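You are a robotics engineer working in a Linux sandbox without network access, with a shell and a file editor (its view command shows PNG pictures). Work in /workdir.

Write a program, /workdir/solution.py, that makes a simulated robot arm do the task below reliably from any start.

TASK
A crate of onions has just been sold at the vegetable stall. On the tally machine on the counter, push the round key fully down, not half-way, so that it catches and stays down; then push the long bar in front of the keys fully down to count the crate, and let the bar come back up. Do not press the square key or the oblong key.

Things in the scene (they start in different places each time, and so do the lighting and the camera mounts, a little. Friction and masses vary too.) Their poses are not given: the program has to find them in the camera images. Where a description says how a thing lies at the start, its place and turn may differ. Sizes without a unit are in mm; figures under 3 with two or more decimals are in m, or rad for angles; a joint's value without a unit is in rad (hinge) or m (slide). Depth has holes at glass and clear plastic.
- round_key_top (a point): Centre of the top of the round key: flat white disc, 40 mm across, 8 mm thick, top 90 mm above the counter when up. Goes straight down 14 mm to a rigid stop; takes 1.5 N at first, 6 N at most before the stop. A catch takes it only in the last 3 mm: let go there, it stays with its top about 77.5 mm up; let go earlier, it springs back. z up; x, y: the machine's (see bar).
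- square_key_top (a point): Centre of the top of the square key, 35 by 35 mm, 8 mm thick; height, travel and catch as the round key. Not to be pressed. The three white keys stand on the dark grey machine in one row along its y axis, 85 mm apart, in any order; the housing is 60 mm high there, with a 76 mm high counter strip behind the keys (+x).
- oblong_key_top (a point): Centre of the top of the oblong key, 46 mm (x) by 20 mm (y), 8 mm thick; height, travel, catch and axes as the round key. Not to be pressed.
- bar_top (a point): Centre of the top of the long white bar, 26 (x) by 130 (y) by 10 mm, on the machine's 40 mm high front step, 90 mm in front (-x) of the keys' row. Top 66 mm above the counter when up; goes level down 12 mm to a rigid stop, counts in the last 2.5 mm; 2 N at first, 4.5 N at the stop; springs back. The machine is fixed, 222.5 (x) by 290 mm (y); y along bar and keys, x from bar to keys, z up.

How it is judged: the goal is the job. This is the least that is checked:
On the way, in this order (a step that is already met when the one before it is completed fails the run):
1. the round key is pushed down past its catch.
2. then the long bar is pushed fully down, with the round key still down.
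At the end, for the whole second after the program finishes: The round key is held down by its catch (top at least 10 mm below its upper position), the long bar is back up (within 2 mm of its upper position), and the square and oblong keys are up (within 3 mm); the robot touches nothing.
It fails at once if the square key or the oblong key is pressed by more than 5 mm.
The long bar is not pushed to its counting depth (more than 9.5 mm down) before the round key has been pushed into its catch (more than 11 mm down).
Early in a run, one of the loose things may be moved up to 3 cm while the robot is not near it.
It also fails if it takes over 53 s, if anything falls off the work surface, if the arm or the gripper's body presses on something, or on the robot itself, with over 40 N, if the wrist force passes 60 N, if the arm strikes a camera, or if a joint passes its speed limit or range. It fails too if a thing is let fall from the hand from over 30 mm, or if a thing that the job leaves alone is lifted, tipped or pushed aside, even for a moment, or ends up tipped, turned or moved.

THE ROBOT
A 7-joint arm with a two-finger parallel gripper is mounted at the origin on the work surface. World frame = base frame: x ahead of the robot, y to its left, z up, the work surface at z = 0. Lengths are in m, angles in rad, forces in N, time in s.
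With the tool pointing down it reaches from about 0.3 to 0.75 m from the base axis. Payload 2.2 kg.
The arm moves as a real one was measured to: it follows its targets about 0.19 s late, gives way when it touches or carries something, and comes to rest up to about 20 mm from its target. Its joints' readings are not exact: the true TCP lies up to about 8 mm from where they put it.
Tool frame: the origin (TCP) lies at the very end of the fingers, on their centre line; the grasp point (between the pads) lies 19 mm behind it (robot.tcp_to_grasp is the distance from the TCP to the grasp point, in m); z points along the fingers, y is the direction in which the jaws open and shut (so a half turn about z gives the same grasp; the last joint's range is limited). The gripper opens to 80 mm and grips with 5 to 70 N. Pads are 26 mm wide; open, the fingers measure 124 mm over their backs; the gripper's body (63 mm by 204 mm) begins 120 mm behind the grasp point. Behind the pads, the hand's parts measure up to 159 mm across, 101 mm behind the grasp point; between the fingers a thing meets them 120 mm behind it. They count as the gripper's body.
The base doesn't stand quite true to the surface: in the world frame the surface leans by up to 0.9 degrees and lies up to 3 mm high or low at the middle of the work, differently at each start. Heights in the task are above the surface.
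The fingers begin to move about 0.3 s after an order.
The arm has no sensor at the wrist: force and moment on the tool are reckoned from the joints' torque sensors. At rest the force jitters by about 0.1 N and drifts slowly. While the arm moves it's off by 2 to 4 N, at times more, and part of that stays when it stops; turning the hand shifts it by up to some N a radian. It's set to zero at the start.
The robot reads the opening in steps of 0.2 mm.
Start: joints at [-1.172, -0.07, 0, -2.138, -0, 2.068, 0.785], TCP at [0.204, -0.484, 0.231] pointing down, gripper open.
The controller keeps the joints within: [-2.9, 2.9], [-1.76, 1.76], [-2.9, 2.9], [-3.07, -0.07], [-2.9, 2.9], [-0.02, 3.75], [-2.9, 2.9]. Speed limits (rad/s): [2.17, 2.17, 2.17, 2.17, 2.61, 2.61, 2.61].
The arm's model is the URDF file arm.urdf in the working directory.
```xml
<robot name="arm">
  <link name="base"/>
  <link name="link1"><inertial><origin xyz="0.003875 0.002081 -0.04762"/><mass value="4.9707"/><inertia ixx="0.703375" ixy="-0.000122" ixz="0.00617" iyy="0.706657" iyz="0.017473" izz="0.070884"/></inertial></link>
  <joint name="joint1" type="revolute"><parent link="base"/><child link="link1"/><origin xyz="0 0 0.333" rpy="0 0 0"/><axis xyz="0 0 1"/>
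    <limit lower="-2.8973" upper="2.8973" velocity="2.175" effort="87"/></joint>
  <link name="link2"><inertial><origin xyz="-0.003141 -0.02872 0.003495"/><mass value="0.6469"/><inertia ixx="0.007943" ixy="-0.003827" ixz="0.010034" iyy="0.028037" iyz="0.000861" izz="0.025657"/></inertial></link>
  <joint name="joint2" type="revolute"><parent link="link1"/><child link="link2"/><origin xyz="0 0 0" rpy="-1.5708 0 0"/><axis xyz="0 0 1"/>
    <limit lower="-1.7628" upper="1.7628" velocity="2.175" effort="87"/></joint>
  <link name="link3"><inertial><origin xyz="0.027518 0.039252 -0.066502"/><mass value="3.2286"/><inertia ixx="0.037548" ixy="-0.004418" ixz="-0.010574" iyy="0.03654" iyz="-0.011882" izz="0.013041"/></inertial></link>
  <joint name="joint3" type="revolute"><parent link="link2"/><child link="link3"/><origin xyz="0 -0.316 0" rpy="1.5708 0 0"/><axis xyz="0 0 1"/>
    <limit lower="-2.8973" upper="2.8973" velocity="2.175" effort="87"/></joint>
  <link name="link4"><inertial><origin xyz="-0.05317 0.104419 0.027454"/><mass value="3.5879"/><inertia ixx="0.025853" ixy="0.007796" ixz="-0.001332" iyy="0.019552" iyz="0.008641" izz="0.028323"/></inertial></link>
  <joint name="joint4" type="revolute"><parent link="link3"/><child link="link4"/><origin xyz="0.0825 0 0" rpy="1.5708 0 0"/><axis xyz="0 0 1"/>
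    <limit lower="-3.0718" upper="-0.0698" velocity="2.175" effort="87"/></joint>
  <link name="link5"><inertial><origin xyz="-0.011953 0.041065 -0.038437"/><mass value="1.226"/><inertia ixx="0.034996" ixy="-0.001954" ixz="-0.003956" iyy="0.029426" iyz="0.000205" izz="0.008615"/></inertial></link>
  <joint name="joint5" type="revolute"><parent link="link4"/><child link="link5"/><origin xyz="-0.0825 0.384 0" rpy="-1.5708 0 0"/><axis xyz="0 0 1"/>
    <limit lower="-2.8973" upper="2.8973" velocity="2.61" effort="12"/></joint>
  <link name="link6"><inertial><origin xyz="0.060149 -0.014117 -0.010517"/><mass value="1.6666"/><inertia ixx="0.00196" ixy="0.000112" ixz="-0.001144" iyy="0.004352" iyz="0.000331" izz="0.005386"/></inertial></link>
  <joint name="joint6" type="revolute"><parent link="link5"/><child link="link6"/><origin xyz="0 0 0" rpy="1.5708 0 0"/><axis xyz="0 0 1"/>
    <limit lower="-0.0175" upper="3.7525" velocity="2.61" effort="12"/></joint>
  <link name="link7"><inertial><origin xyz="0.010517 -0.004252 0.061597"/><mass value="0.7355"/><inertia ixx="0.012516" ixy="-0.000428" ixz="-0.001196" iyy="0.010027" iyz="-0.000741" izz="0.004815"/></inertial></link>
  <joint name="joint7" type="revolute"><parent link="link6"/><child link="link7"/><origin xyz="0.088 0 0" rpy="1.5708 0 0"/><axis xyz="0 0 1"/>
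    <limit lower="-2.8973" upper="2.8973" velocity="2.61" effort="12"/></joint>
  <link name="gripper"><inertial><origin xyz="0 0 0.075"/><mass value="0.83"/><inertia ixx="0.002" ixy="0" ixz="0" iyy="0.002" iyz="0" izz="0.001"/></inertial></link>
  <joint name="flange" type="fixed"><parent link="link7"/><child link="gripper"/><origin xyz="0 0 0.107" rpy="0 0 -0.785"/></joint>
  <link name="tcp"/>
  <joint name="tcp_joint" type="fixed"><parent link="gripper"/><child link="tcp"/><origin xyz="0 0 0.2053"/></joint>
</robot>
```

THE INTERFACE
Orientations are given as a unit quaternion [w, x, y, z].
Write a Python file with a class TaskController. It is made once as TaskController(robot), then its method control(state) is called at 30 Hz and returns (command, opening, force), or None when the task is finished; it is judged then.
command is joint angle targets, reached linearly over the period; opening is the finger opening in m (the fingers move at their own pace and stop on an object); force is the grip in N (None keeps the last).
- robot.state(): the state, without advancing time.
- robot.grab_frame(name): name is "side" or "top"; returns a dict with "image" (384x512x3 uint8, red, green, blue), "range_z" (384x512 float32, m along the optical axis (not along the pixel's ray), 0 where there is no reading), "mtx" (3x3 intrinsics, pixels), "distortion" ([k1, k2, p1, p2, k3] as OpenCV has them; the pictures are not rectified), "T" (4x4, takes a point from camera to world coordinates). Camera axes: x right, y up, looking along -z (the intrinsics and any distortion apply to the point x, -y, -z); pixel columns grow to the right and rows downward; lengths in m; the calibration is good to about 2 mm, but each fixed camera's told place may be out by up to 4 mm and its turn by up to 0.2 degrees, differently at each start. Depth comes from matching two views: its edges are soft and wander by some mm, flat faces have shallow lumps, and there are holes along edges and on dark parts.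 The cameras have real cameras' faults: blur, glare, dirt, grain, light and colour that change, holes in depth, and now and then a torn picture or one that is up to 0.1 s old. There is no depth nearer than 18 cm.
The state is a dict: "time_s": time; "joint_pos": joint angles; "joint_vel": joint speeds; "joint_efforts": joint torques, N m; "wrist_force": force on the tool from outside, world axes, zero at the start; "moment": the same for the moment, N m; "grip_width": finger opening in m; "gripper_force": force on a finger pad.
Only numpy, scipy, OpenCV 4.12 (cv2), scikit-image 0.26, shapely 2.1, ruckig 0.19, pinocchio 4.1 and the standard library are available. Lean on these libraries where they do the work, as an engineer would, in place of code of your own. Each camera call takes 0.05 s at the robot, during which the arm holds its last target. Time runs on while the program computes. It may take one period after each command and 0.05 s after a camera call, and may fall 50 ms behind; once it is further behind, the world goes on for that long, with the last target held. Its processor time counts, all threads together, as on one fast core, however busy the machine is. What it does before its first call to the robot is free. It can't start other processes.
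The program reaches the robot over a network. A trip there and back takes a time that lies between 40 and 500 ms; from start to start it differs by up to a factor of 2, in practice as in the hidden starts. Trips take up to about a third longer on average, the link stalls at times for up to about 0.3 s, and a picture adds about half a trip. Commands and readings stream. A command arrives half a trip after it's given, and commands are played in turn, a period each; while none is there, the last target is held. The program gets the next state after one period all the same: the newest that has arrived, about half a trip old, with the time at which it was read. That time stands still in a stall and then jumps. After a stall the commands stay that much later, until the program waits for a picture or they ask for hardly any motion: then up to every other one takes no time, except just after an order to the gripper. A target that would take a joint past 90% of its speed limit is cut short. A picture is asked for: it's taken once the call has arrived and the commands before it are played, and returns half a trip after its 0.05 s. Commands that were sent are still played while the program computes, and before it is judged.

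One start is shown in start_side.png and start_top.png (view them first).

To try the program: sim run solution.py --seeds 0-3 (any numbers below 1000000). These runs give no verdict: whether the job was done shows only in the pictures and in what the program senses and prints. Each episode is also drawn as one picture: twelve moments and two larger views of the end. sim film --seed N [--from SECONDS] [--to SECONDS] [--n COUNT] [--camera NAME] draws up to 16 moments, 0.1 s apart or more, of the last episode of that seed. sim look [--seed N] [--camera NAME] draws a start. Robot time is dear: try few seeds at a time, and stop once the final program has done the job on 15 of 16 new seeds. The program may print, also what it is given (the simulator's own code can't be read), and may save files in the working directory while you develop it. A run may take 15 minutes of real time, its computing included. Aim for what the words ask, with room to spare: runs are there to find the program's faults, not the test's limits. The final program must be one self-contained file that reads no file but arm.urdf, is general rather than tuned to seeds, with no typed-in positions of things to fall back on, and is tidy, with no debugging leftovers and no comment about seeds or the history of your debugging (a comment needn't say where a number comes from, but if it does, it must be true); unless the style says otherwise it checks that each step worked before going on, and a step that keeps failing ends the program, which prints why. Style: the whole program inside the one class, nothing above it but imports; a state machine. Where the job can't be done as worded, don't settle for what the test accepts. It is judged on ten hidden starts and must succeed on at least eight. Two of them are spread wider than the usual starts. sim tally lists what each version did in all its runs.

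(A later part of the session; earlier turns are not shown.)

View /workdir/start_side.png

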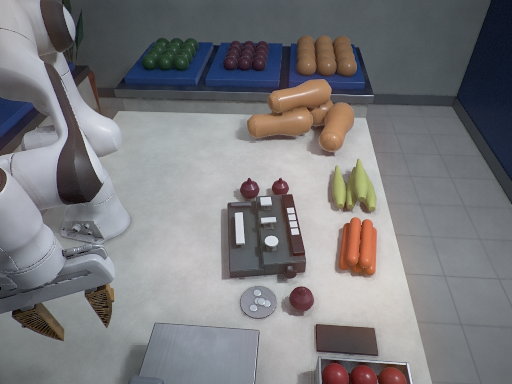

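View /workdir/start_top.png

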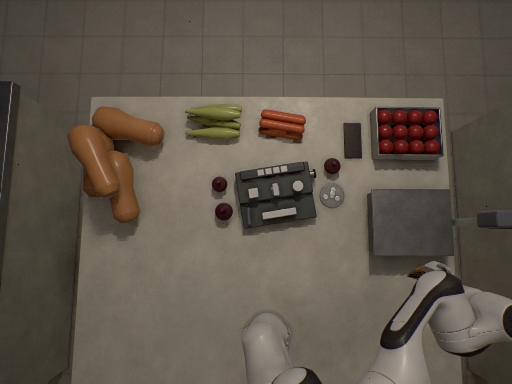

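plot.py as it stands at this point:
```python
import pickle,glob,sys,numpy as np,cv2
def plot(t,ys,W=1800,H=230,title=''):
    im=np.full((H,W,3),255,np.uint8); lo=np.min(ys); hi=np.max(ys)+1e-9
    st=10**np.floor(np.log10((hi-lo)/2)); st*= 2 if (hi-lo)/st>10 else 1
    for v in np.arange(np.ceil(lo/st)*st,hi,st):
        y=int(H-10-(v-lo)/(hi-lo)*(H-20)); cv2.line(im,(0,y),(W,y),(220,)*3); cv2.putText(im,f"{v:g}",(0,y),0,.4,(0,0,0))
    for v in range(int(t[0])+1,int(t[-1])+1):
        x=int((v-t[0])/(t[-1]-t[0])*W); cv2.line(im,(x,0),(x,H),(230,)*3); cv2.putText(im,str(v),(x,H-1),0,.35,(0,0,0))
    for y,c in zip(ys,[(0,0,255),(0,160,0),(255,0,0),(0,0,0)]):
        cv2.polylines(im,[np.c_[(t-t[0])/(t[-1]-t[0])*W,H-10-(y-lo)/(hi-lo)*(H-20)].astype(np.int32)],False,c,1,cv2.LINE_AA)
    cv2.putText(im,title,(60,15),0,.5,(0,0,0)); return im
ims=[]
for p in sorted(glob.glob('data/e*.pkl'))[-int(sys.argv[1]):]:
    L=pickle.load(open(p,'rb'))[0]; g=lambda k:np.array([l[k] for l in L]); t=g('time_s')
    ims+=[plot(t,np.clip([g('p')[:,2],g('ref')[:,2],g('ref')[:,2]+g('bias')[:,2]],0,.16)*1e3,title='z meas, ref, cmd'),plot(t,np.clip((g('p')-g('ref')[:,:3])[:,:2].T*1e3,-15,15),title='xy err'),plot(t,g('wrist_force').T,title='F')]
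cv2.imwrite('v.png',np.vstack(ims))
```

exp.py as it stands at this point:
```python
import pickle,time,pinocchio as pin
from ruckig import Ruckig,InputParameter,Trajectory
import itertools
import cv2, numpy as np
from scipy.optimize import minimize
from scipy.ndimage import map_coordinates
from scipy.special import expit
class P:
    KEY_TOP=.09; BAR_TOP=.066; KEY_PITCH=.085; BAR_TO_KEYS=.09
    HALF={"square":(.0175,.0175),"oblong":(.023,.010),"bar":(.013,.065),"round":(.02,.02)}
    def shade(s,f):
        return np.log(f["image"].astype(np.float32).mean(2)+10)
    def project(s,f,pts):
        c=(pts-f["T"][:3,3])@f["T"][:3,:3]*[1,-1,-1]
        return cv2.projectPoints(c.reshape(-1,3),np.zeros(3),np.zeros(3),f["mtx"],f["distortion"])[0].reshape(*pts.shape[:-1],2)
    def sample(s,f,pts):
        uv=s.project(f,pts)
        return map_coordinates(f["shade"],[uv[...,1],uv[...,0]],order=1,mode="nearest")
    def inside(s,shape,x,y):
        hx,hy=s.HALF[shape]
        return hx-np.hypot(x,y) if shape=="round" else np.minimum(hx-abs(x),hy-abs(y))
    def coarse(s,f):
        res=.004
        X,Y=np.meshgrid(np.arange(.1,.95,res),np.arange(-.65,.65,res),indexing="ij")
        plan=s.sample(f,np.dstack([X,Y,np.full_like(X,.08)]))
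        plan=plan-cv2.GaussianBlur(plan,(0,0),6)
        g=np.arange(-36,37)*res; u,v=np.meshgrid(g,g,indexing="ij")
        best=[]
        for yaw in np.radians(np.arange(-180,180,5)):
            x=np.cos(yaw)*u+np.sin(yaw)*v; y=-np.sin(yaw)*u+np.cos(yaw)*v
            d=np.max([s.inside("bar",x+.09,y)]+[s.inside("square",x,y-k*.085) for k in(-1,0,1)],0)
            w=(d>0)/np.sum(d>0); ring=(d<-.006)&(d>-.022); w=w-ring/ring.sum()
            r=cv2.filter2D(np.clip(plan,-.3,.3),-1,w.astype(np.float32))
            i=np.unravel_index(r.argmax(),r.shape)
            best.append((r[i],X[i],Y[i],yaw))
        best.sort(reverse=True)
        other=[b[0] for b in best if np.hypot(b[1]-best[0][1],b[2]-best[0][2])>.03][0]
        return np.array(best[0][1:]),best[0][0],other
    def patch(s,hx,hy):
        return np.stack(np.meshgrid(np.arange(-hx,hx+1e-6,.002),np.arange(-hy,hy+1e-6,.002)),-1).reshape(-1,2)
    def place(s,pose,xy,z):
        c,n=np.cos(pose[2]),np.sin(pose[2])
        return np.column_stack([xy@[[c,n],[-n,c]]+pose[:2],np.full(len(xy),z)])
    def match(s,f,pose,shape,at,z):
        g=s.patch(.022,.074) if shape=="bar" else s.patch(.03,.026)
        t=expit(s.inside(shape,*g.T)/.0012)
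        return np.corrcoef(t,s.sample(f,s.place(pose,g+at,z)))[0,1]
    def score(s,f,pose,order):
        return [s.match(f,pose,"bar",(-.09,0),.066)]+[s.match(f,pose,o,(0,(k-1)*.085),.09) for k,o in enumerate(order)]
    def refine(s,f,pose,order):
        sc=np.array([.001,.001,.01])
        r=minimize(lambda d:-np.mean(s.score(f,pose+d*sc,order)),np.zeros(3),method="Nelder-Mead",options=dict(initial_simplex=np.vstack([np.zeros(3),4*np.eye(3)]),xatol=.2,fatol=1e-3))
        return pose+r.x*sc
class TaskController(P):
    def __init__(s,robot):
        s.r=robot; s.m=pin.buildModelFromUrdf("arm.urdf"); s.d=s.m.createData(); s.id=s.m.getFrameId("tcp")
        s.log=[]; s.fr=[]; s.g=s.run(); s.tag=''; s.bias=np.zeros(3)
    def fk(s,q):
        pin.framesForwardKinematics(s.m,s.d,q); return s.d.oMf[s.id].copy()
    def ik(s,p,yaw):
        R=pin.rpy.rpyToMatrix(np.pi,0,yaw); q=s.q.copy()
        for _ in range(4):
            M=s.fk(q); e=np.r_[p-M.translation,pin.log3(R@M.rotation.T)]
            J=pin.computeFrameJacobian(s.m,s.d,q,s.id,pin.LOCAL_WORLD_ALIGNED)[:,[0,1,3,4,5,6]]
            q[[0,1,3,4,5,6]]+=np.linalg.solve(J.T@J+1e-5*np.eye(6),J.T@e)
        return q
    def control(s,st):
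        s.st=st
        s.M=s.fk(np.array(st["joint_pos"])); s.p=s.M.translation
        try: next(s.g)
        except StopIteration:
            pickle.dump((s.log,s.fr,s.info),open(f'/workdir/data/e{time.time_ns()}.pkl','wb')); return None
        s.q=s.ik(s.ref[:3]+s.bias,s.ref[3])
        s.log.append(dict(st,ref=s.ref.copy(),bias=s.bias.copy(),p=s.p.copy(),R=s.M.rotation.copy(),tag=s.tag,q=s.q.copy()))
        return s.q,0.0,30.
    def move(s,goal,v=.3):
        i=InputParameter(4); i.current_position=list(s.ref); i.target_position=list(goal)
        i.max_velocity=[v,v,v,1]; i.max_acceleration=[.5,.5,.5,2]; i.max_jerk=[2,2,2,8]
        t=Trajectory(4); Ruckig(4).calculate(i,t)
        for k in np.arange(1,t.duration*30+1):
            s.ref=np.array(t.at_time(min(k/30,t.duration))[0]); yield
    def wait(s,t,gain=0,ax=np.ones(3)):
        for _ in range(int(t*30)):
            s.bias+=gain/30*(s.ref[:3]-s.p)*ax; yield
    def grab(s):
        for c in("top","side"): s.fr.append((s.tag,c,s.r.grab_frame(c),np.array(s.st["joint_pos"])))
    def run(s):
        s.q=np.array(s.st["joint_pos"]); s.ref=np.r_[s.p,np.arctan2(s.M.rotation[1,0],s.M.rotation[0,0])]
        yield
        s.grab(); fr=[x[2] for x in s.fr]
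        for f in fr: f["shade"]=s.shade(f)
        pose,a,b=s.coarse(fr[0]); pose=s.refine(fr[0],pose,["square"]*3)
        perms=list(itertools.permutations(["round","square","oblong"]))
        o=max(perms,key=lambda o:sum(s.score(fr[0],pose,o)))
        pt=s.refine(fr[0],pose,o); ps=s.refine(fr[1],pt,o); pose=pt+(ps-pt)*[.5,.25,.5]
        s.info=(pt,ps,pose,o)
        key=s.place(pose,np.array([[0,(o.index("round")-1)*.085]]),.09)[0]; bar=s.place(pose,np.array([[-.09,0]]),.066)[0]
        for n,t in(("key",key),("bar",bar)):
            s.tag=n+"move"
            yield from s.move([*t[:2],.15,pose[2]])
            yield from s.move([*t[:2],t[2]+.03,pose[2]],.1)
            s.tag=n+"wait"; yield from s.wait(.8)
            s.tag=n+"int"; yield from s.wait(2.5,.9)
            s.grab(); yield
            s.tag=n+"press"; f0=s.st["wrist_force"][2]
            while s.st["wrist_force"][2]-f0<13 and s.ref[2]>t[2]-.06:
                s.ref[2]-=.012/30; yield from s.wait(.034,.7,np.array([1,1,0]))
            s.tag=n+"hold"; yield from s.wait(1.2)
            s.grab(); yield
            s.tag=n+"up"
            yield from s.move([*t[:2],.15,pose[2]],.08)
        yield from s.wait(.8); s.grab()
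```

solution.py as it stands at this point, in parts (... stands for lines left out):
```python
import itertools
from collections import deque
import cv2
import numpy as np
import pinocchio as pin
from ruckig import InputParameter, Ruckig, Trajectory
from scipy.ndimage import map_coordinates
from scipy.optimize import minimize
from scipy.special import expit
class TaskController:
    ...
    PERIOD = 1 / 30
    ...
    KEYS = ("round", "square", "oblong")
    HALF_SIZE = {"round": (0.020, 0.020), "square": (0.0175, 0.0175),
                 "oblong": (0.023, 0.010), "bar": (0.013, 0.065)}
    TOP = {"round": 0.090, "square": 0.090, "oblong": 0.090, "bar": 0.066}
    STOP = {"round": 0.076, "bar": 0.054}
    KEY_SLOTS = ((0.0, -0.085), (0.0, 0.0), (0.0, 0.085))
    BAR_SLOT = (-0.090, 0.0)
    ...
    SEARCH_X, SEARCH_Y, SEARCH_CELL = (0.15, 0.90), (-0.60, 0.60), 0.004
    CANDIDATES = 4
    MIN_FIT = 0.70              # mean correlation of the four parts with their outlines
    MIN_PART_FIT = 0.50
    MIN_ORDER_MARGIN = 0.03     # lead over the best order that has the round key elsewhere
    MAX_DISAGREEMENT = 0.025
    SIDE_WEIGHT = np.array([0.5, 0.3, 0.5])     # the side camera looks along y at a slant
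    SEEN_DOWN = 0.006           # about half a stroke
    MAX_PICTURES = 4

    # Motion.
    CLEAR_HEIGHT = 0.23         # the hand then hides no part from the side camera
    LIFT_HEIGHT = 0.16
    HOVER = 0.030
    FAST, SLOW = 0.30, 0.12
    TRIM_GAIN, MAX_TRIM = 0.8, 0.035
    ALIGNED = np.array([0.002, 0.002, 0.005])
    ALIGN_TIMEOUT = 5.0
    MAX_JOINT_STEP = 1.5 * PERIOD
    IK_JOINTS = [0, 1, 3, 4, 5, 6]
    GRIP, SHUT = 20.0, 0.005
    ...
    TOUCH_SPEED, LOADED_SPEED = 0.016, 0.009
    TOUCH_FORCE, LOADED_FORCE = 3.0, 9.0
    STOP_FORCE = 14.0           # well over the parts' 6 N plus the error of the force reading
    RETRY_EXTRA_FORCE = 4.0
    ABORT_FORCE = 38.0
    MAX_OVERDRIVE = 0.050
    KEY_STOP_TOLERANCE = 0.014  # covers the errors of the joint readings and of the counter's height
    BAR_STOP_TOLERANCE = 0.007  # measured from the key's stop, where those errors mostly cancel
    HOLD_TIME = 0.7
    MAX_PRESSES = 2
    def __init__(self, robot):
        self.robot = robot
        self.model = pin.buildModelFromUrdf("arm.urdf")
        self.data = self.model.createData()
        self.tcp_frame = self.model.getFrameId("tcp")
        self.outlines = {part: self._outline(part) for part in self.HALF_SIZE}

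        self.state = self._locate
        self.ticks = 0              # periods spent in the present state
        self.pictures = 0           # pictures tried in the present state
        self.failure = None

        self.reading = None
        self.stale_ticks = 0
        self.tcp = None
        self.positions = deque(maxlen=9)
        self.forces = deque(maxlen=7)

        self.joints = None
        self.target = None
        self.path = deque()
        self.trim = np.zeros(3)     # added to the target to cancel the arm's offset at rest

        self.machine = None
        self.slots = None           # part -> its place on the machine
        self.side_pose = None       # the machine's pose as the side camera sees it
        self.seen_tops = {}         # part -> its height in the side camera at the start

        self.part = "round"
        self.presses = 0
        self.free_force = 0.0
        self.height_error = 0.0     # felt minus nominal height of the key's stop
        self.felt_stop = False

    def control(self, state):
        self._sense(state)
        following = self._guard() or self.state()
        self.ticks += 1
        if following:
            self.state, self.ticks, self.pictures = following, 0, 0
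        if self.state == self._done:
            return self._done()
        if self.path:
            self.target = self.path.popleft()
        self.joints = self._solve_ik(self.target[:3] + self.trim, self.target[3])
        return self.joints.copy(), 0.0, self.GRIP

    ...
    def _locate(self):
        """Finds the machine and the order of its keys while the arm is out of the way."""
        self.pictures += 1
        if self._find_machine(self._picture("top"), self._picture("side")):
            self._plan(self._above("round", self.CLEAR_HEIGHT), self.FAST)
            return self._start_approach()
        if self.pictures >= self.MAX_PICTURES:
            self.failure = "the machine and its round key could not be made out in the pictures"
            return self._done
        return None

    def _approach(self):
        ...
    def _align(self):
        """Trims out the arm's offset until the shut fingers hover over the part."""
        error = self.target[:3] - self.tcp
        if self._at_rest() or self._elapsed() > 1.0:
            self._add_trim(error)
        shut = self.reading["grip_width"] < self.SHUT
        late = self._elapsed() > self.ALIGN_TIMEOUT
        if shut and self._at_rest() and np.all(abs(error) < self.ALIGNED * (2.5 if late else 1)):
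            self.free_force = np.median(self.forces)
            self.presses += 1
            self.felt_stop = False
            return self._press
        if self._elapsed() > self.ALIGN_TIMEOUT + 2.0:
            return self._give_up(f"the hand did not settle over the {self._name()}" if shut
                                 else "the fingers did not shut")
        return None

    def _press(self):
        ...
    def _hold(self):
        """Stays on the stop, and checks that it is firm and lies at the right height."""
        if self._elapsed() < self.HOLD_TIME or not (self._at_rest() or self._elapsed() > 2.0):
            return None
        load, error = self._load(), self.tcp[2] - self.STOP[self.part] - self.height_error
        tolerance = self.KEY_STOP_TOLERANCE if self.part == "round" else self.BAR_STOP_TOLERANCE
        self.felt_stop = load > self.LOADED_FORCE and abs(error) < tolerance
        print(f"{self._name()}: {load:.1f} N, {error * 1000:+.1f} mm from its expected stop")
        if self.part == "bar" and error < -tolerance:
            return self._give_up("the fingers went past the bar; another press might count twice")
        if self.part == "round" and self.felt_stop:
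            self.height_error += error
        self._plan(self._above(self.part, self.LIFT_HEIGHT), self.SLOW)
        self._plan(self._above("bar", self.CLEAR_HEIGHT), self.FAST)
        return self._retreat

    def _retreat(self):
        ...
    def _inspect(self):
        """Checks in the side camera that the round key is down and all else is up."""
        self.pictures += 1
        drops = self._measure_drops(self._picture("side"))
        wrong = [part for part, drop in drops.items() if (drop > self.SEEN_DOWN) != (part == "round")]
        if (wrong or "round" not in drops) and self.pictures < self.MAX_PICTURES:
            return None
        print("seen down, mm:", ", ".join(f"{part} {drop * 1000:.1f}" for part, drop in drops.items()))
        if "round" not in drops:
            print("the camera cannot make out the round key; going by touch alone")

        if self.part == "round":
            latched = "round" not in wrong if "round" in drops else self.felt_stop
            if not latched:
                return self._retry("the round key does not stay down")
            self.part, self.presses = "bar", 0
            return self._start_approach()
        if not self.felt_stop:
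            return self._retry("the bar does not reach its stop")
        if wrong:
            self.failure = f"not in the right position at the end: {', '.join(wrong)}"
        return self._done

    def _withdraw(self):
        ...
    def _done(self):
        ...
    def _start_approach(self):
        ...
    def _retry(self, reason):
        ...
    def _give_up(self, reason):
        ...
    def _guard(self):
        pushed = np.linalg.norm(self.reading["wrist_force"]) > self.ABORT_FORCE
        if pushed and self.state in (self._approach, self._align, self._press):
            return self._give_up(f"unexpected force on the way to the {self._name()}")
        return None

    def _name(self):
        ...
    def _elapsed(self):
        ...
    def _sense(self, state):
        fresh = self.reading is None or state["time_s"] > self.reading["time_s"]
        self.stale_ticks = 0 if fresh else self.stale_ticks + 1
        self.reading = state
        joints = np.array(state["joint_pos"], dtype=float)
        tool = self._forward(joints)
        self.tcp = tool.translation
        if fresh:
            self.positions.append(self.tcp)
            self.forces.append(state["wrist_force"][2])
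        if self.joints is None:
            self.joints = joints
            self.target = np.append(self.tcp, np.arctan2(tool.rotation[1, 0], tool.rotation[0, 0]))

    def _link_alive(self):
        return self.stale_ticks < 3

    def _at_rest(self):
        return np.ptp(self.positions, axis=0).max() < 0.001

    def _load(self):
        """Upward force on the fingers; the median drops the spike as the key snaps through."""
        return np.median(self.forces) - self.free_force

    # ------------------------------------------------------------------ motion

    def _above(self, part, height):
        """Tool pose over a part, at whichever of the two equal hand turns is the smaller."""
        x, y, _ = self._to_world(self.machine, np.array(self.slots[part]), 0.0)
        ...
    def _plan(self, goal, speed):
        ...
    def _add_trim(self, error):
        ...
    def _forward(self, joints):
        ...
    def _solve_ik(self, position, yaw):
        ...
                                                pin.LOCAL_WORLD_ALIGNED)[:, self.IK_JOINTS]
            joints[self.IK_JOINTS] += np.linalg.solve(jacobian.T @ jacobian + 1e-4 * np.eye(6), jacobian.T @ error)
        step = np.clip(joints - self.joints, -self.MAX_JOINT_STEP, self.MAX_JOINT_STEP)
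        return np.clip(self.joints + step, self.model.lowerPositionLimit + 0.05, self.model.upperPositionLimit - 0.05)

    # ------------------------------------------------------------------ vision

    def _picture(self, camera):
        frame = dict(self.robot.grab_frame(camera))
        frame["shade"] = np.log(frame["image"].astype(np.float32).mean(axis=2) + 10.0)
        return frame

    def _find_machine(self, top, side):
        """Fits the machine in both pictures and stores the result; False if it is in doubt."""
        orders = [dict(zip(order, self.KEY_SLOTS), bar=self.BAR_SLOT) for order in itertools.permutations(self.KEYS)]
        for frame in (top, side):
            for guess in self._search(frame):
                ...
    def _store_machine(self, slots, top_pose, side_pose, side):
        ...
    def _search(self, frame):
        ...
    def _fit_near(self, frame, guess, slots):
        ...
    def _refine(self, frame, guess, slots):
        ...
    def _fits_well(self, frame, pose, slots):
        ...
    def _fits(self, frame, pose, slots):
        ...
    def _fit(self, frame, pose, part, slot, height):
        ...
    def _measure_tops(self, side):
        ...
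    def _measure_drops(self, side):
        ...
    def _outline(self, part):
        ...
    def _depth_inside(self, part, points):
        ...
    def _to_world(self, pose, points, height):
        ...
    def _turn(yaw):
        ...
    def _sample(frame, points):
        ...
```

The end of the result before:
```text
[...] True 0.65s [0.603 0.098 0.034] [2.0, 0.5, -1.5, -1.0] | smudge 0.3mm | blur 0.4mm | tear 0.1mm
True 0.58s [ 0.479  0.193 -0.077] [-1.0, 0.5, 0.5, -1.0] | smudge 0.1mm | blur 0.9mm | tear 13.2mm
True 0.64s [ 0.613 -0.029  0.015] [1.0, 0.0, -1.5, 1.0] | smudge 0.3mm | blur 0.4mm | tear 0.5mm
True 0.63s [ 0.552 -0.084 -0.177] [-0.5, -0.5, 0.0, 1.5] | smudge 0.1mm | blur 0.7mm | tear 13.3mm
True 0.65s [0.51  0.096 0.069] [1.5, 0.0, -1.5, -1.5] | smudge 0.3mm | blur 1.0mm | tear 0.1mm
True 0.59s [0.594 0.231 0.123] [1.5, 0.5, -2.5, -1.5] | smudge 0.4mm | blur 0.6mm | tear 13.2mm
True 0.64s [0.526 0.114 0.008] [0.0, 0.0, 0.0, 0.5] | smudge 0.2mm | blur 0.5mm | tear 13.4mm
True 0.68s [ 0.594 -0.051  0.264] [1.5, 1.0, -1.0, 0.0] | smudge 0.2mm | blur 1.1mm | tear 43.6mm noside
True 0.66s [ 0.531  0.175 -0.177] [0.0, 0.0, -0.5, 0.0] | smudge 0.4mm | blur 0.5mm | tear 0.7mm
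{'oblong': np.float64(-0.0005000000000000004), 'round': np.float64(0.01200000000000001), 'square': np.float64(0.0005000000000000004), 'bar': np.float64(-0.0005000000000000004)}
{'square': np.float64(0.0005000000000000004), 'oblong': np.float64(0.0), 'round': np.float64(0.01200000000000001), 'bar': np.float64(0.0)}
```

```bash
cd /workdir; python - <<'E'
s=open('solution.py').read()
def rep(a,b):
    global s
    assert s.count(a)==1,a
    s=s.replace(a,b)
rep('''self._picture("top"), self._picture("side")):''','''self._picture("top", self.STACK), self._picture("side", self.STACK)):''')
rep('''    MAX_PICTURES = 4
''','''    STACK = 3                   # pictures whose median is used to locate the machine
    MAX_LOOKS = 3
''')
s=s.replace("MAX_PICTURES","MAX_LOOKS").replace("self.pictures = 0           # pictures tried","self.looks = 0              # looks taken").replace("self.pictures","self.looks")
rep('''    def _picture(self, camera):
        frame = dict(self.robot.grab_frame(camera))
        frame["shade"] = np.log(frame["image"].astype(np.float32).mean(axis=2) + 10.0)
        return frame
''','''    def _picture(self, camera, count=1):
        """A frame with its log brightness added; the median of several removes tears and grain."""
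        frames = [self.robot.grab_frame(camera) for _ in range(count)]
        shades = [np.log(frame["image"].astype(np.float32).mean(axis=2) + 10.0) for frame in frames]
        level = [shade - shade.mean() for shade in shades]
        return dict(frames[0], shade=np.median(level, axis=0))
''')
rep('''        if self.part == "round" and self.felt_stop:
            self.height_error += error
''','''        self.stop_error = error
''')
rep('''        self.height_error = 0.0     # felt minus nominal height of the key's stop
''','''        self.stop_error = 0.0       # felt minus expected height of the stop in the last press
        self.height_error = 0.0     # the same for the press that latched the key
''')
rep('''            if not latched:
                return self._retry("the round key does not stay down")
            self.part, self.presses = "bar", 0
''','''            if not latched and len(wrong) > 1:
                return self._give_up("another part went down instead of the round key")
            if not latched:
                return self._retry("the round key does not stay down")
            self.part, self.presses, self.height_error = "bar", 0, self.stop_error
''')
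open('solution.py','w').write(s)
E
cat > wrap.txt <<'E'

import pickle,time
Base=TaskController
class TaskController(Base):
    def control(s,st):
        if not hasattr(s,'log'): s.log=[]; s.fr=[]; s.last=None; s.tl=[]
        out=Base.control(s,st); n=s.state.__name__
        if n!=s.last: s.last=n; s.tl.append(f"{n}@{st['time_s']:.1f}")
        s.log.append(dict(st,ref=s.target.copy(),bias=s.trim.copy(),p=s.tcp.copy(),tag=n))
        if out is None:
            print(' '.join(s.tl)); pickle.dump((s.log,s.fr,None),open(f'/workdir/data/e{time.time_ns()}.pkl','wb'))
        return out
E
cat solution.py wrap.txt > dev.py; sim run dev.py --seeds 2-5; python plot.py 2
```

View /workdir/v.png

```text
seed 2: ran (30.83 s, 0.48 s of it while the program computed)
  peaks (forces smoothed over 0.04 s; joint_speed as a share of its limit): {'wrist_N': 19.5, 'joint_speed': 0.36}
  printed:
    machine at (0.540, -0.018), turned -16 deg; keys along its y: square, round, oblong
    round key: 17.3 N, +0.8 mm from its expected stop
    seen down, mm: square -0.5, round 11.5, oblong 0.0, bar 0.0
    bar: 18.8 N, -0.5 mm from its expected stop
    seen down, mm: square -0.5, round 11.5, oblong 0.0, bar 0.0
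    Round key latched, crate counted.
    _approach@0.0 _align@6.2 _press@8.8 _hold@14.2 _retreat@14.9 _inspect@17.1 _approach@17.2 _align@19.4 _press@21.6 _hold@25.9 _retreat@26.7 _inspect@29.1 _done@29.1
seed 3: ran (34.11 s, 0.47 s of it while the program computed)
  peaks (forces smoothed over 0.04 s; joint_speed as a share of its limit): {'wrist_N': 20.17, 'joint_speed': 0.31}
  printed:
    machine at (0.595, -0.097), turned 14 deg; keys along its y: round, square, oblong
    round key: 18.8 N, +0.7 mm from its expected stop
    seen down, mm: round 12.5, square 0.0, oblong 0.5, bar 0.0
    bar: 18.9 N, -2.1 mm from its expected stop
    seen down, mm: round 12.5, square 0.0, oblong 0.5, bar 0.0
    Round key latched, crate counted.
    _approach@0.0 _align@7.0 _press@10.0 _hold@16.0 _retreat@16.7 _inspect@19.2 _approach@19.2 _align@21.5 _press@24.1 _hold@28.8 _retreat@29.5 _inspect@32.0 _done@32.0
seed 4: ran (29.63 s, 0.5 s of it while the program computed)
  peaks (forces smoothed over 0.04 s; joint_speed as a share of its limit): {'wrist_N': 19.29, 'joint_speed': 0.42}
  printed:
    machine at (0.511, 0.114), turned 15 deg; keys along its y: square, oblong, round
    round key: 17.3 N, +4.4 mm from its expected stop
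    seen down, mm: square 0.5, oblong 0.5, round 10.5, bar 1.0
    bar: 17.7 N, +0.2 mm from its expected stop
    seen down, mm: square 0.5, oblong 0.5, round 10.5, bar 1.0
    Round key latched, crate counted.
    _approach@0.0 _align@7.0 _press@9.6 _hold@14.7 _retreat@15.4 _inspect@17.7 _approach@17.7 _align@19.8 _press@20.4 _hold@24.8 _retreat@25.6 _inspect@27.9 _done@27.9
seed 5: ran (31.62 s, 0.49 s of it while the program computed)
  peaks (forces smoothed over 0.04 s; joint_speed as a share of its limit): {'wrist_N': 18.56, 'joint_speed': 0.38}
  printed:
    machine at (0.532, 0.165), turned 1 deg; keys along its y: oblong, round, square
    round key: 16.6 N, +2.8 mm from its expected stop
    seen down, mm: oblong -0.5, round 11.5, square 0.0, bar 0.0
    bar: 18.0 N, -0.6 mm from its expected stop
    seen down, mm: oblong -0.5, round 11.5, square 0.0, bar 0.0
    Round key latched, crate counted.
    _approach@0.0 _align@7.2 _press@9.9 _hold@15.0 _retreat@15.8 _inspect@18.0 _approach@18.1 _align@20.2 _press@22.3 _hold@26.6 _retreat@27.3 _inspect@29.8 _done@29.8
seed 2 drawn, picture: /workdir/pics/film_22_2.png
seed 3 drawn, picture: /workdir/pics/film_22_3.png
seed 4 drawn, picture: /workdir/pics/film_22_4.png
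seed 5 drawn, picture: /workdir/pics/film_22_5.png
4 run
```

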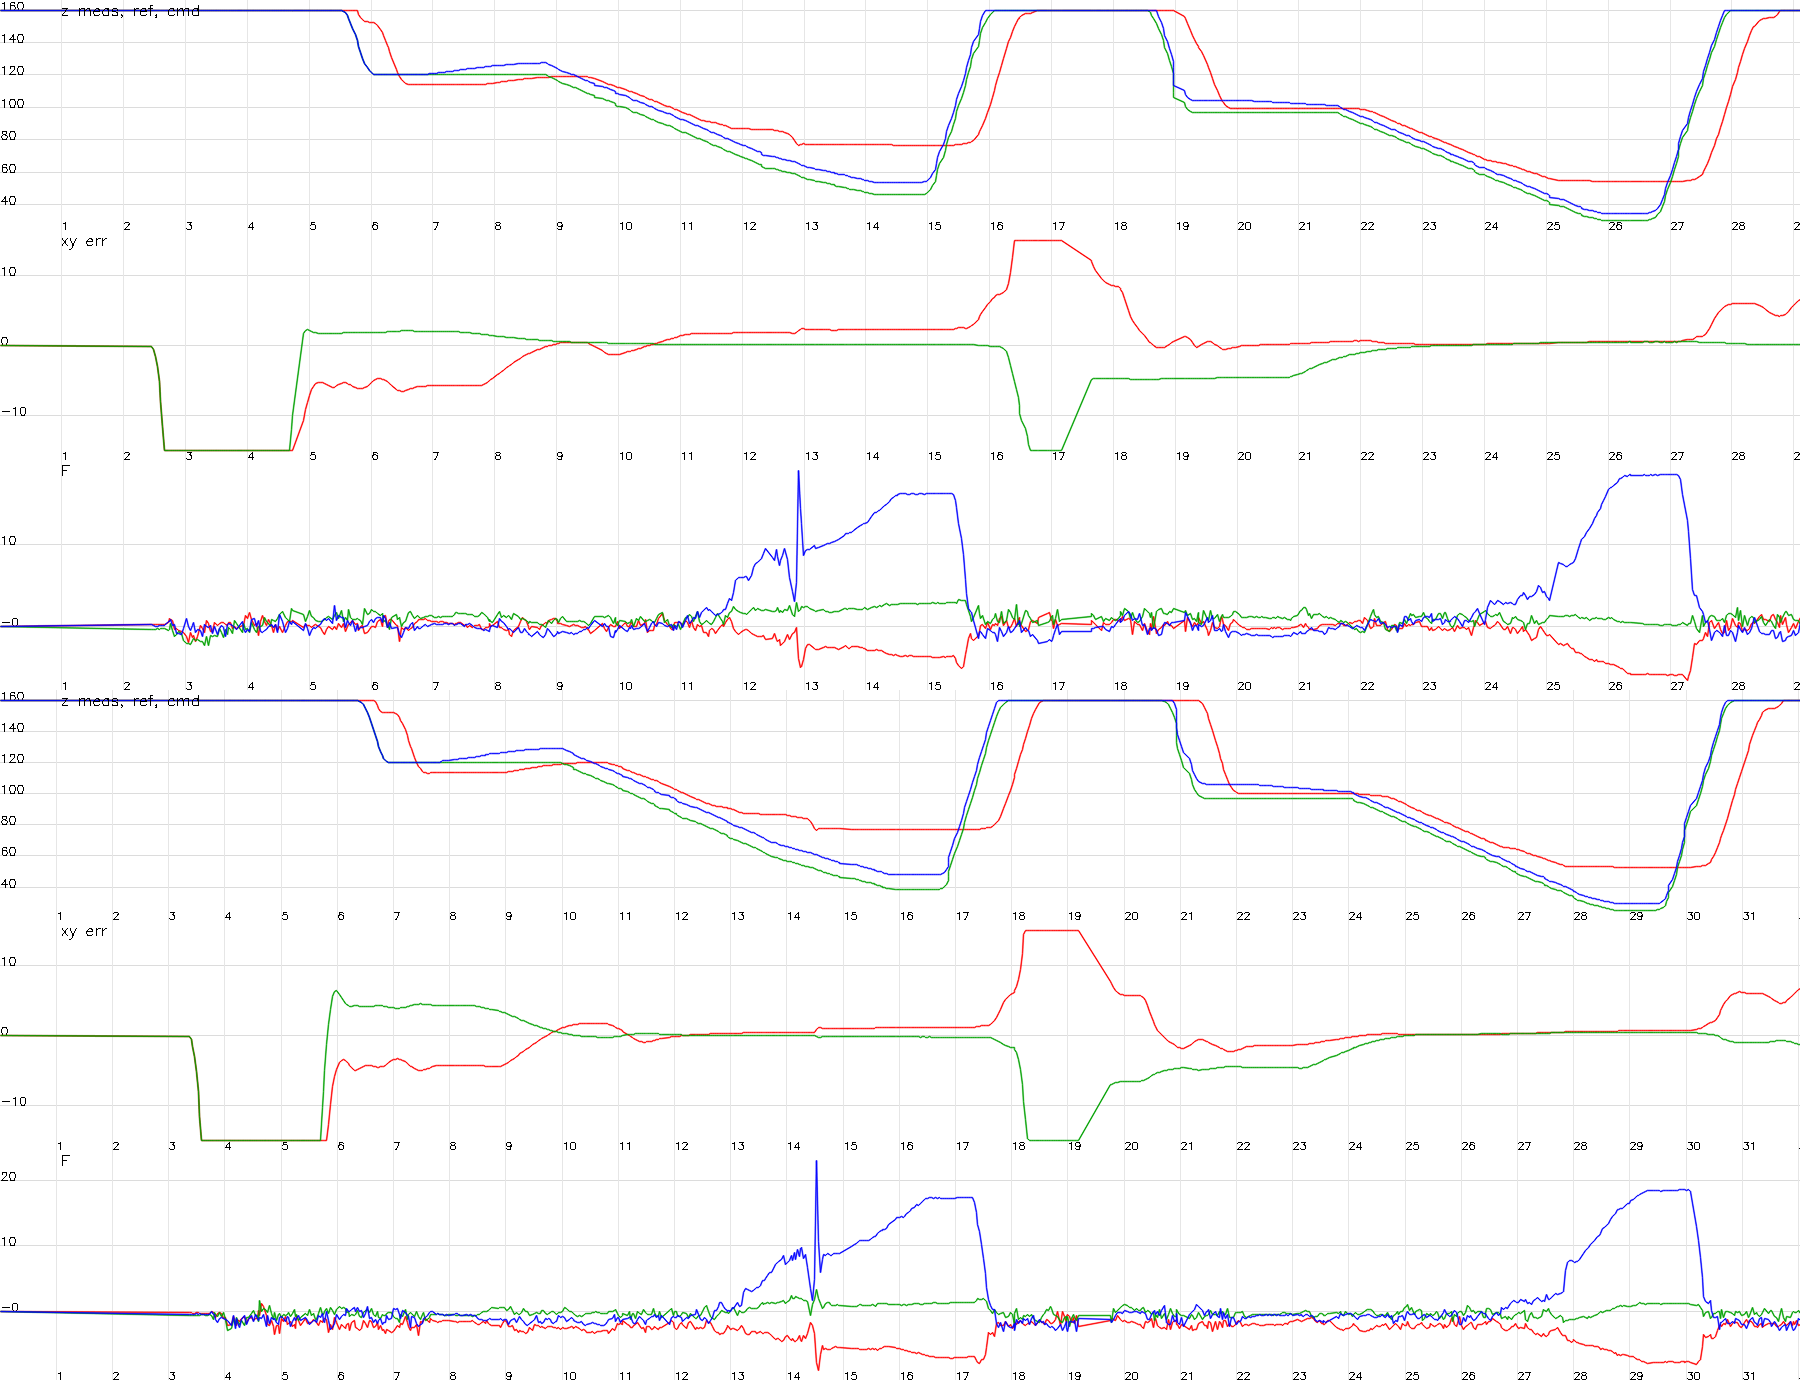

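```bash
cd /workdir; python - <<'E'
s=open('solution.py').read()
def rep(a,b):
    global s
    assert s.count(a)==1,a
    s=s.replace(a,b)
rep('''self.free_force = np.median(self.forces)''','''self.free_force = self._force()[2]''')
rep('''np.linalg.norm(self.reading["wrist_force"]) > self.ABORT_FORCE''','''np.linalg.norm(self._force()) > self.ABORT_FORCE''')
rep('''self.forces.append(state["wrist_force"][2])''','''self.forces.append(np.array(state["wrist_force"]))''')
rep('''    def _load(self):
        """Upward force on the fingers; the median drops the spike as the key snaps through."""
        return np.median(self.forces) - self.free_force
''','''    def _force(self):
        """Force on the tool; the median drops the spike as the key snaps through."""
        return np.median(self.forces, axis=0)

    def _load(self):
        """Upward force on the fingers, over what was read while they hovered."""
        return self._force()[2] - self.free_force
''')
rep('''            return self._done()
''','''            self._done()
            return None
''')
open('solution.py','w').write(s)
E
sim run solution.py --seeds 100-107
```

```text
seed 100: ran (33.56 s, 0.62 s of it while the program computed)
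  peaks (forces smoothed over 0.04 s; joint_speed as a share of its limit): {'wrist_N': 19.33, 'joint_speed': 0.38}
  printed:
    machine at (0.593, 0.035), turned -10 deg; keys along its y: oblong, round, square
    round key: 17.9 N, +0.7 mm from its expected stop
    seen down, mm: oblong 0.5, round 11.5, square -0.5, bar 0.5
    bar: 20.0 N, +0.1 mm from its expected stop
    seen down, mm: oblong 0.0, round 11.5, square -0.5, bar 0.0
    Round key latched, crate counted.
seed 101: ran (33.22 s, 0.6 s of it while the program computed)
  peaks (forces smoothed over 0.04 s; joint_speed as a share of its limit): {'wrist_N': 21.47, 'joint_speed': 0.35}
  printed:
    machine at (0.509, -0.032), turned 9 deg; keys along its y: round, square, oblong
    round key: 17.9 N, +1.0 mm from its expected stop
    seen down, mm: round 12.0, square 0.0, oblong 0.0, bar 0.0
    bar: 20.5 N, -2.7 mm from its expected stop
    seen down, mm: round 12.0, square 0.0, oblong 0.0, bar 0.5
    Round key latched, crate counted.
seed 102: ran (33.98 s, 0.62 s of it while the program computed)
  peaks (forces smoothed over 0.04 s; joint_speed as a share of its limit): {'wrist_N': 22.78, 'joint_speed': 0.37}
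  printed:
    machine at (0.545, 0.121), turned -3 deg; keys along its y: square, round, oblong
    round key: 18.1 N, +1.0 mm from its expected stop
    seen down, mm: square 0.0, round 12.0, oblong 0.0, bar 0.0
    bar: 21.7 N, -0.7 mm from its expected stop
    seen down, mm: square 0.0, round 12.0, oblong 0.0, bar 0.5
    Round key latched, crate counted.
seed 103: ran (29.58 s, 0.58 s of it while the program computed)
  peaks (forces smoothed over 0.04 s; joint_speed as a share of its limit): {'wrist_N': 18.64, 'joint_speed': 0.37}
  printed:
    machine at (0.576, -0.032), turned 2 deg; keys along its y: square, round, oblong
    round key: 16.3 N, +0.1 mm from its expected stop
    seen down, mm: square 0.5, round 12.0, oblong 0.0, bar 0.5
    bar: 17.7 N, -1.3 mm from its expected stop
    seen down, mm: square 0.5, round 11.5, oblong 0.0, bar 0.0
    Round key latched, crate counted.
seed 104: ran (31.72 s, 0.58 s of it while the program computed)
  peaks (forces smoothed over 0.04 s; joint_speed as a share of its limit): {'wrist_N': 20.0, 'joint_speed': 0.37}
  printed:
    machine at (0.547, 0.079), turned -11 deg; keys along its y: square, round, oblong
    round key: 17.4 N, +1.5 mm from its expected stop
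    seen down, mm: square 0.0, round 12.0, oblong -0.5, bar 0.0
    bar: 18.6 N, -0.2 mm from its expected stop
    seen down, mm: square 0.0, round 12.0, oblong -0.5, bar 0.5
    Round key latched, crate counted.
seed 105: ran (32.9 s, 0.62 s of it while the program computed)
  peaks (forces smoothed over 0.04 s; joint_speed as a share of its limit): {'wrist_N': 20.35, 'joint_speed': 0.36}
  printed:
    machine at (0.581, 0.165), turned 15 deg; keys along its y: round, oblong, square
    round key: 17.1 N, +4.2 mm from its expected stop
    seen down, mm: round 12.5, oblong 0.0, square 0.0, bar 0.0
    bar: 19.0 N, -0.0 mm from its expected stop
    seen down, mm: round 12.5, oblong 0.0, square 0.0, bar 0.0
    Round key latched, crate counted.
seed 106: ran (32.66 s, 0.6 s of it while the program computed)
  peaks (forces smoothed over 0.04 s; joint_speed as a share of its limit): {'wrist_N': 18.3, 'joint_speed': 0.34}
  printed:
    machine at (0.517, -0.028), turned 5 deg; keys along its y: round, square, oblong
    round key: 17.1 N, +0.5 mm from its expected stop
    seen down, mm: round 11.0, square 0.5, oblong 0.0, bar 0.0
    bar: 19.0 N, -0.8 mm from its expected stop
    seen down, mm: round 11.0, square 0.5, oblong 0.0, bar 0.0
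    Round key latched, crate counted.
seed 107: ran (32.07 s, 0.56 s of it while the program computed)
  peaks (forces smoothed over 0.04 s; joint_speed as a share of its limit): {'wrist_N': 21.19, 'joint_speed': 0.36}
  printed:
    machine at (0.561, -0.022), turned -0 deg; keys along its y: oblong, square, round
    round key: 18.6 N, +1.1 mm from its expected stop
    seen down, mm: oblong 0.0, square 0.5, round 10.5, bar 0.5
    bar: 20.6 N, +0.2 mm from its expected stop
    seen down, mm: oblong 0.0, square 0.5, round 10.5, bar 0.5
    Round key latched, crate counted.
seed 100 drawn, picture: /workdir/pics/film_30_100.png
seed 101 drawn, picture: /workdir/pics/film_30_101.png
seed 102 drawn, picture: /workdir/pics/film_30_102.png
seed 103 drawn, picture: /workdir/pics/film_30_103.png
seed 104 drawn, picture: /workdir/pics/film_30_104.png
seed 105 drawn, picture: /workdir/pics/film_30_105.png
seed 106 drawn, picture: /workdir/pics/film_30_106.png
seed 107 drawn, picture: /workdir/pics/film_30_107.png
8 run
```

```bash
cd /workdir; sim run solution.py --seeds 108-115 | grep -v drawn; sim tally; sim film --seed 105 --from 9 --to 31 --n 16 --camera side
```

View /workdir/pics/film_30_105.png

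```text
seed 108: ran (31.27 s, 0.62 s of it while the program computed)
  peaks (forces smoothed over 0.04 s; joint_speed as a share of its limit): {'wrist_N': 19.29, 'joint_speed': 0.36}
  printed:
    machine at (0.594, 0.026), turned -2 deg; keys along its y: oblong, square, round
    round key: 17.7 N, +6.3 mm from its expected stop
    seen down, mm: oblong 0.5, square 0.0, round 11.5, bar 0.0
    bar: 18.0 N, -2.4 mm from its expected stop
    seen down, mm: oblong 0.5, square 0.0, round 11.5, bar 0.0
    Round key latched, crate counted.
seed 109: ran (31.87 s, 0.61 s of it while the program computed)
  peaks (forces smoothed over 0.04 s; joint_speed as a share of its limit): {'wrist_N': 17.87, 'joint_speed': 0.36}
  printed:
    machine at (0.582, 0.062), turned -12 deg; keys along its y: oblong, square, round
    round key: 16.6 N, +4.0 mm from its expected stop
    seen down, mm: oblong 0.0, square 0.0, round 11.0, bar 0.0
    bar: 17.9 N, -0.6 mm from its expected stop
    seen down, mm: oblong 0.0, square 0.0, round 11.0, bar 0.0
    Round key latched, crate counted.
seed 110: ran (29.76 s, 0.65 s of it while the program computed)
  peaks (forces smoothed over 0.04 s; joint_speed as a share of its limit): {'wrist_N': 20.07, 'joint_speed': 0.36}
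  printed:
    machine at (0.507, -0.046), turned 13 deg; keys along its y: square, round, oblong
    round key: 18.1 N, +1.7 mm from its expected stop
    seen down, mm: square 0.0, round 12.0, oblong 0.0, bar 0.0
    bar: 19.2 N, -1.8 mm from its expected stop
    seen down, mm: square 0.0, round 12.0, oblong 0.0, bar 0.0
    Round key latched, crate counted.
seed 111: ran (34.58 s, 0.61 s of it while the program computed)
  peaks (forces smoothed over 0.04 s; joint_speed as a share of its limit): {'wrist_N': 20.52, 'joint_speed': 0.39}
  printed:
    machine at (0.598, -0.025), turned 0 deg; keys along its y: round, square, oblong
    round key: 16.0 N, +5.2 mm from its expected stop
    seen down, mm: round 12.5, square 0.5, oblong 0.5, bar 0.5
    bar: 19.8 N, -1.2 mm from its expected stop
    seen down, mm: round 12.5, square 0.5, oblong 0.5, bar 0.5
    Round key latched, crate counted.
seed 112: ran (33.86 s, 0.67 s of it while the program computed)
  peaks (forces smoothed over 0.04 s; joint_speed as a share of its limit): {'wrist_N': 19.54, 'joint_speed': 0.39}
  printed:
    machine at (0.575, 0.110), turned -7 deg; keys along its y: square, round, oblong
    round key: 18.0 N, -0.4 mm from its expected stop
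    seen down, mm: square 0.0, round 12.0, oblong 0.0, bar 0.5
    bar: 18.6 N, -1.5 mm from its expected stop
    seen down, mm: square 0.0, round 12.0, oblong 0.0, bar 0.5
    Round key latched, crate counted.
seed 113: ran (31.77 s, 0.6 s of it while the program computed)
  peaks (forces smoothed over 0.04 s; joint_speed as a share of its limit): {'wrist_N': 17.91, 'joint_speed': 0.34}
  printed:
    machine at (0.594, -0.121), turned 8 deg; keys along its y: round, oblong, square
    round key: 17.1 N, +3.4 mm from its expected stop
    seen down, mm: round 12.0, oblong 0.0, square -0.5, bar -1.0
    bar: 17.3 N, -0.1 mm from its expected stop
    seen down, mm: round 11.5, oblong 0.0, square 0.0, bar -1.0
    Round key latched, crate counted.
seed 114: ran (31.66 s, 0.56 s of it while the program computed)
  peaks (forces smoothed over 0.04 s; joint_speed as a share of its limit): {'wrist_N': 21.54, 'joint_speed': 0.36}
  printed:
    machine at (0.552, -0.024), turned -7 deg; keys along its y: square, oblong, round
    round key: 17.1 N, +0.5 mm from its expected stop
    seen down, mm: square 0.5, oblong 0.0, round 11.5, bar 0.0
    bar: 20.1 N, -0.9 mm from its expected stop
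    seen down, mm: square 0.5, oblong 0.0, round 11.5, bar 0.0
    Round key latched, crate counted.
seed 115: ran (32.3 s, 0.57 s of it while the program computed)
  peaks (forces smoothed over 0.04 s; joint_speed as a share of its limit): {'wrist_N': 19.82, 'joint_speed': 0.36}
  printed:
    machine at (0.527, 0.081), turned 12 deg; keys along its y: round, square, oblong
    round key: 17.2 N, +0.8 mm from its expected stop
    seen down, mm: round 12.0, square 0.5, oblong 0.0, bar 0.5
    bar: 19.4 N, -0.4 mm from its expected stop
    seen down, mm: round 12.0, square 0.5, oblong 0.0, bar 0.5
    Round key latched, crate counted.
8 run
version 1, grab.py: 2 runs, on seeds 0-1; peak wrist force 0 N, highest fall 0 mm, largest shift of a thing to be left alone 0 mm
version 2, grab.py: 14 runs, on seeds 2-15; peak wrist force 0 N, highest fall 0 mm, largest shift of a thing to be left alone 0 mm
version 3, exp.py: 2 runs, on seeds 0-1; peak wrist force 20 N, highest fall 0 mm, largest shift of a thing to be left alone 0 mm
version 4, dev.py: 4 runs, on seeds 2-5; peak wrist force 20 N, highest fall 0 mm, largest shift of a thing to be left alone 0 mm
version 5, solution.py as it stands: 16 runs, on seeds 100-115; peak wrist force 23 N, highest fall 0 mm, largest shift of a thing to be left alone 0 mm
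picture: /workdir/pics/part_0_105.png
```

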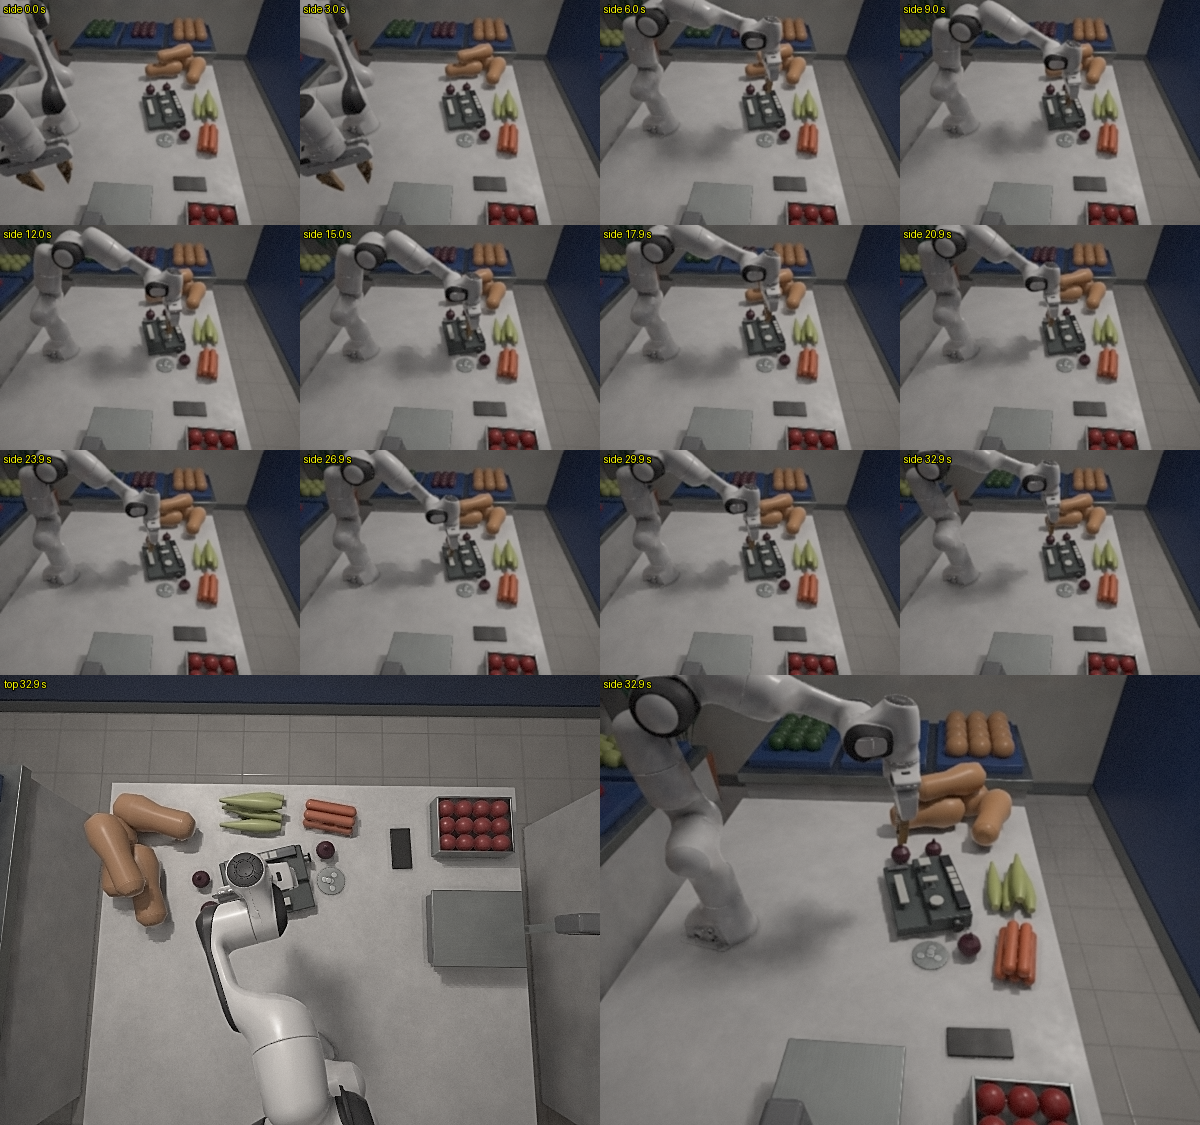

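```bash
cd /workdir; rm -rf data __pycache__ grab.py exp.py dev.py per.py off.py plot.py v.py v2.py wrap.txt v.png w.png; ls; sim tally | tail -1
```

```text
arm.urdf
pics
solution.py
start_side.png
start_top.png
version 5, solution.py as it stands: 16 runs, on seeds 100-115; peak wrist force 23 N, highest fall 0 mm, largest shift of a thing to be left alone 0 mm
```

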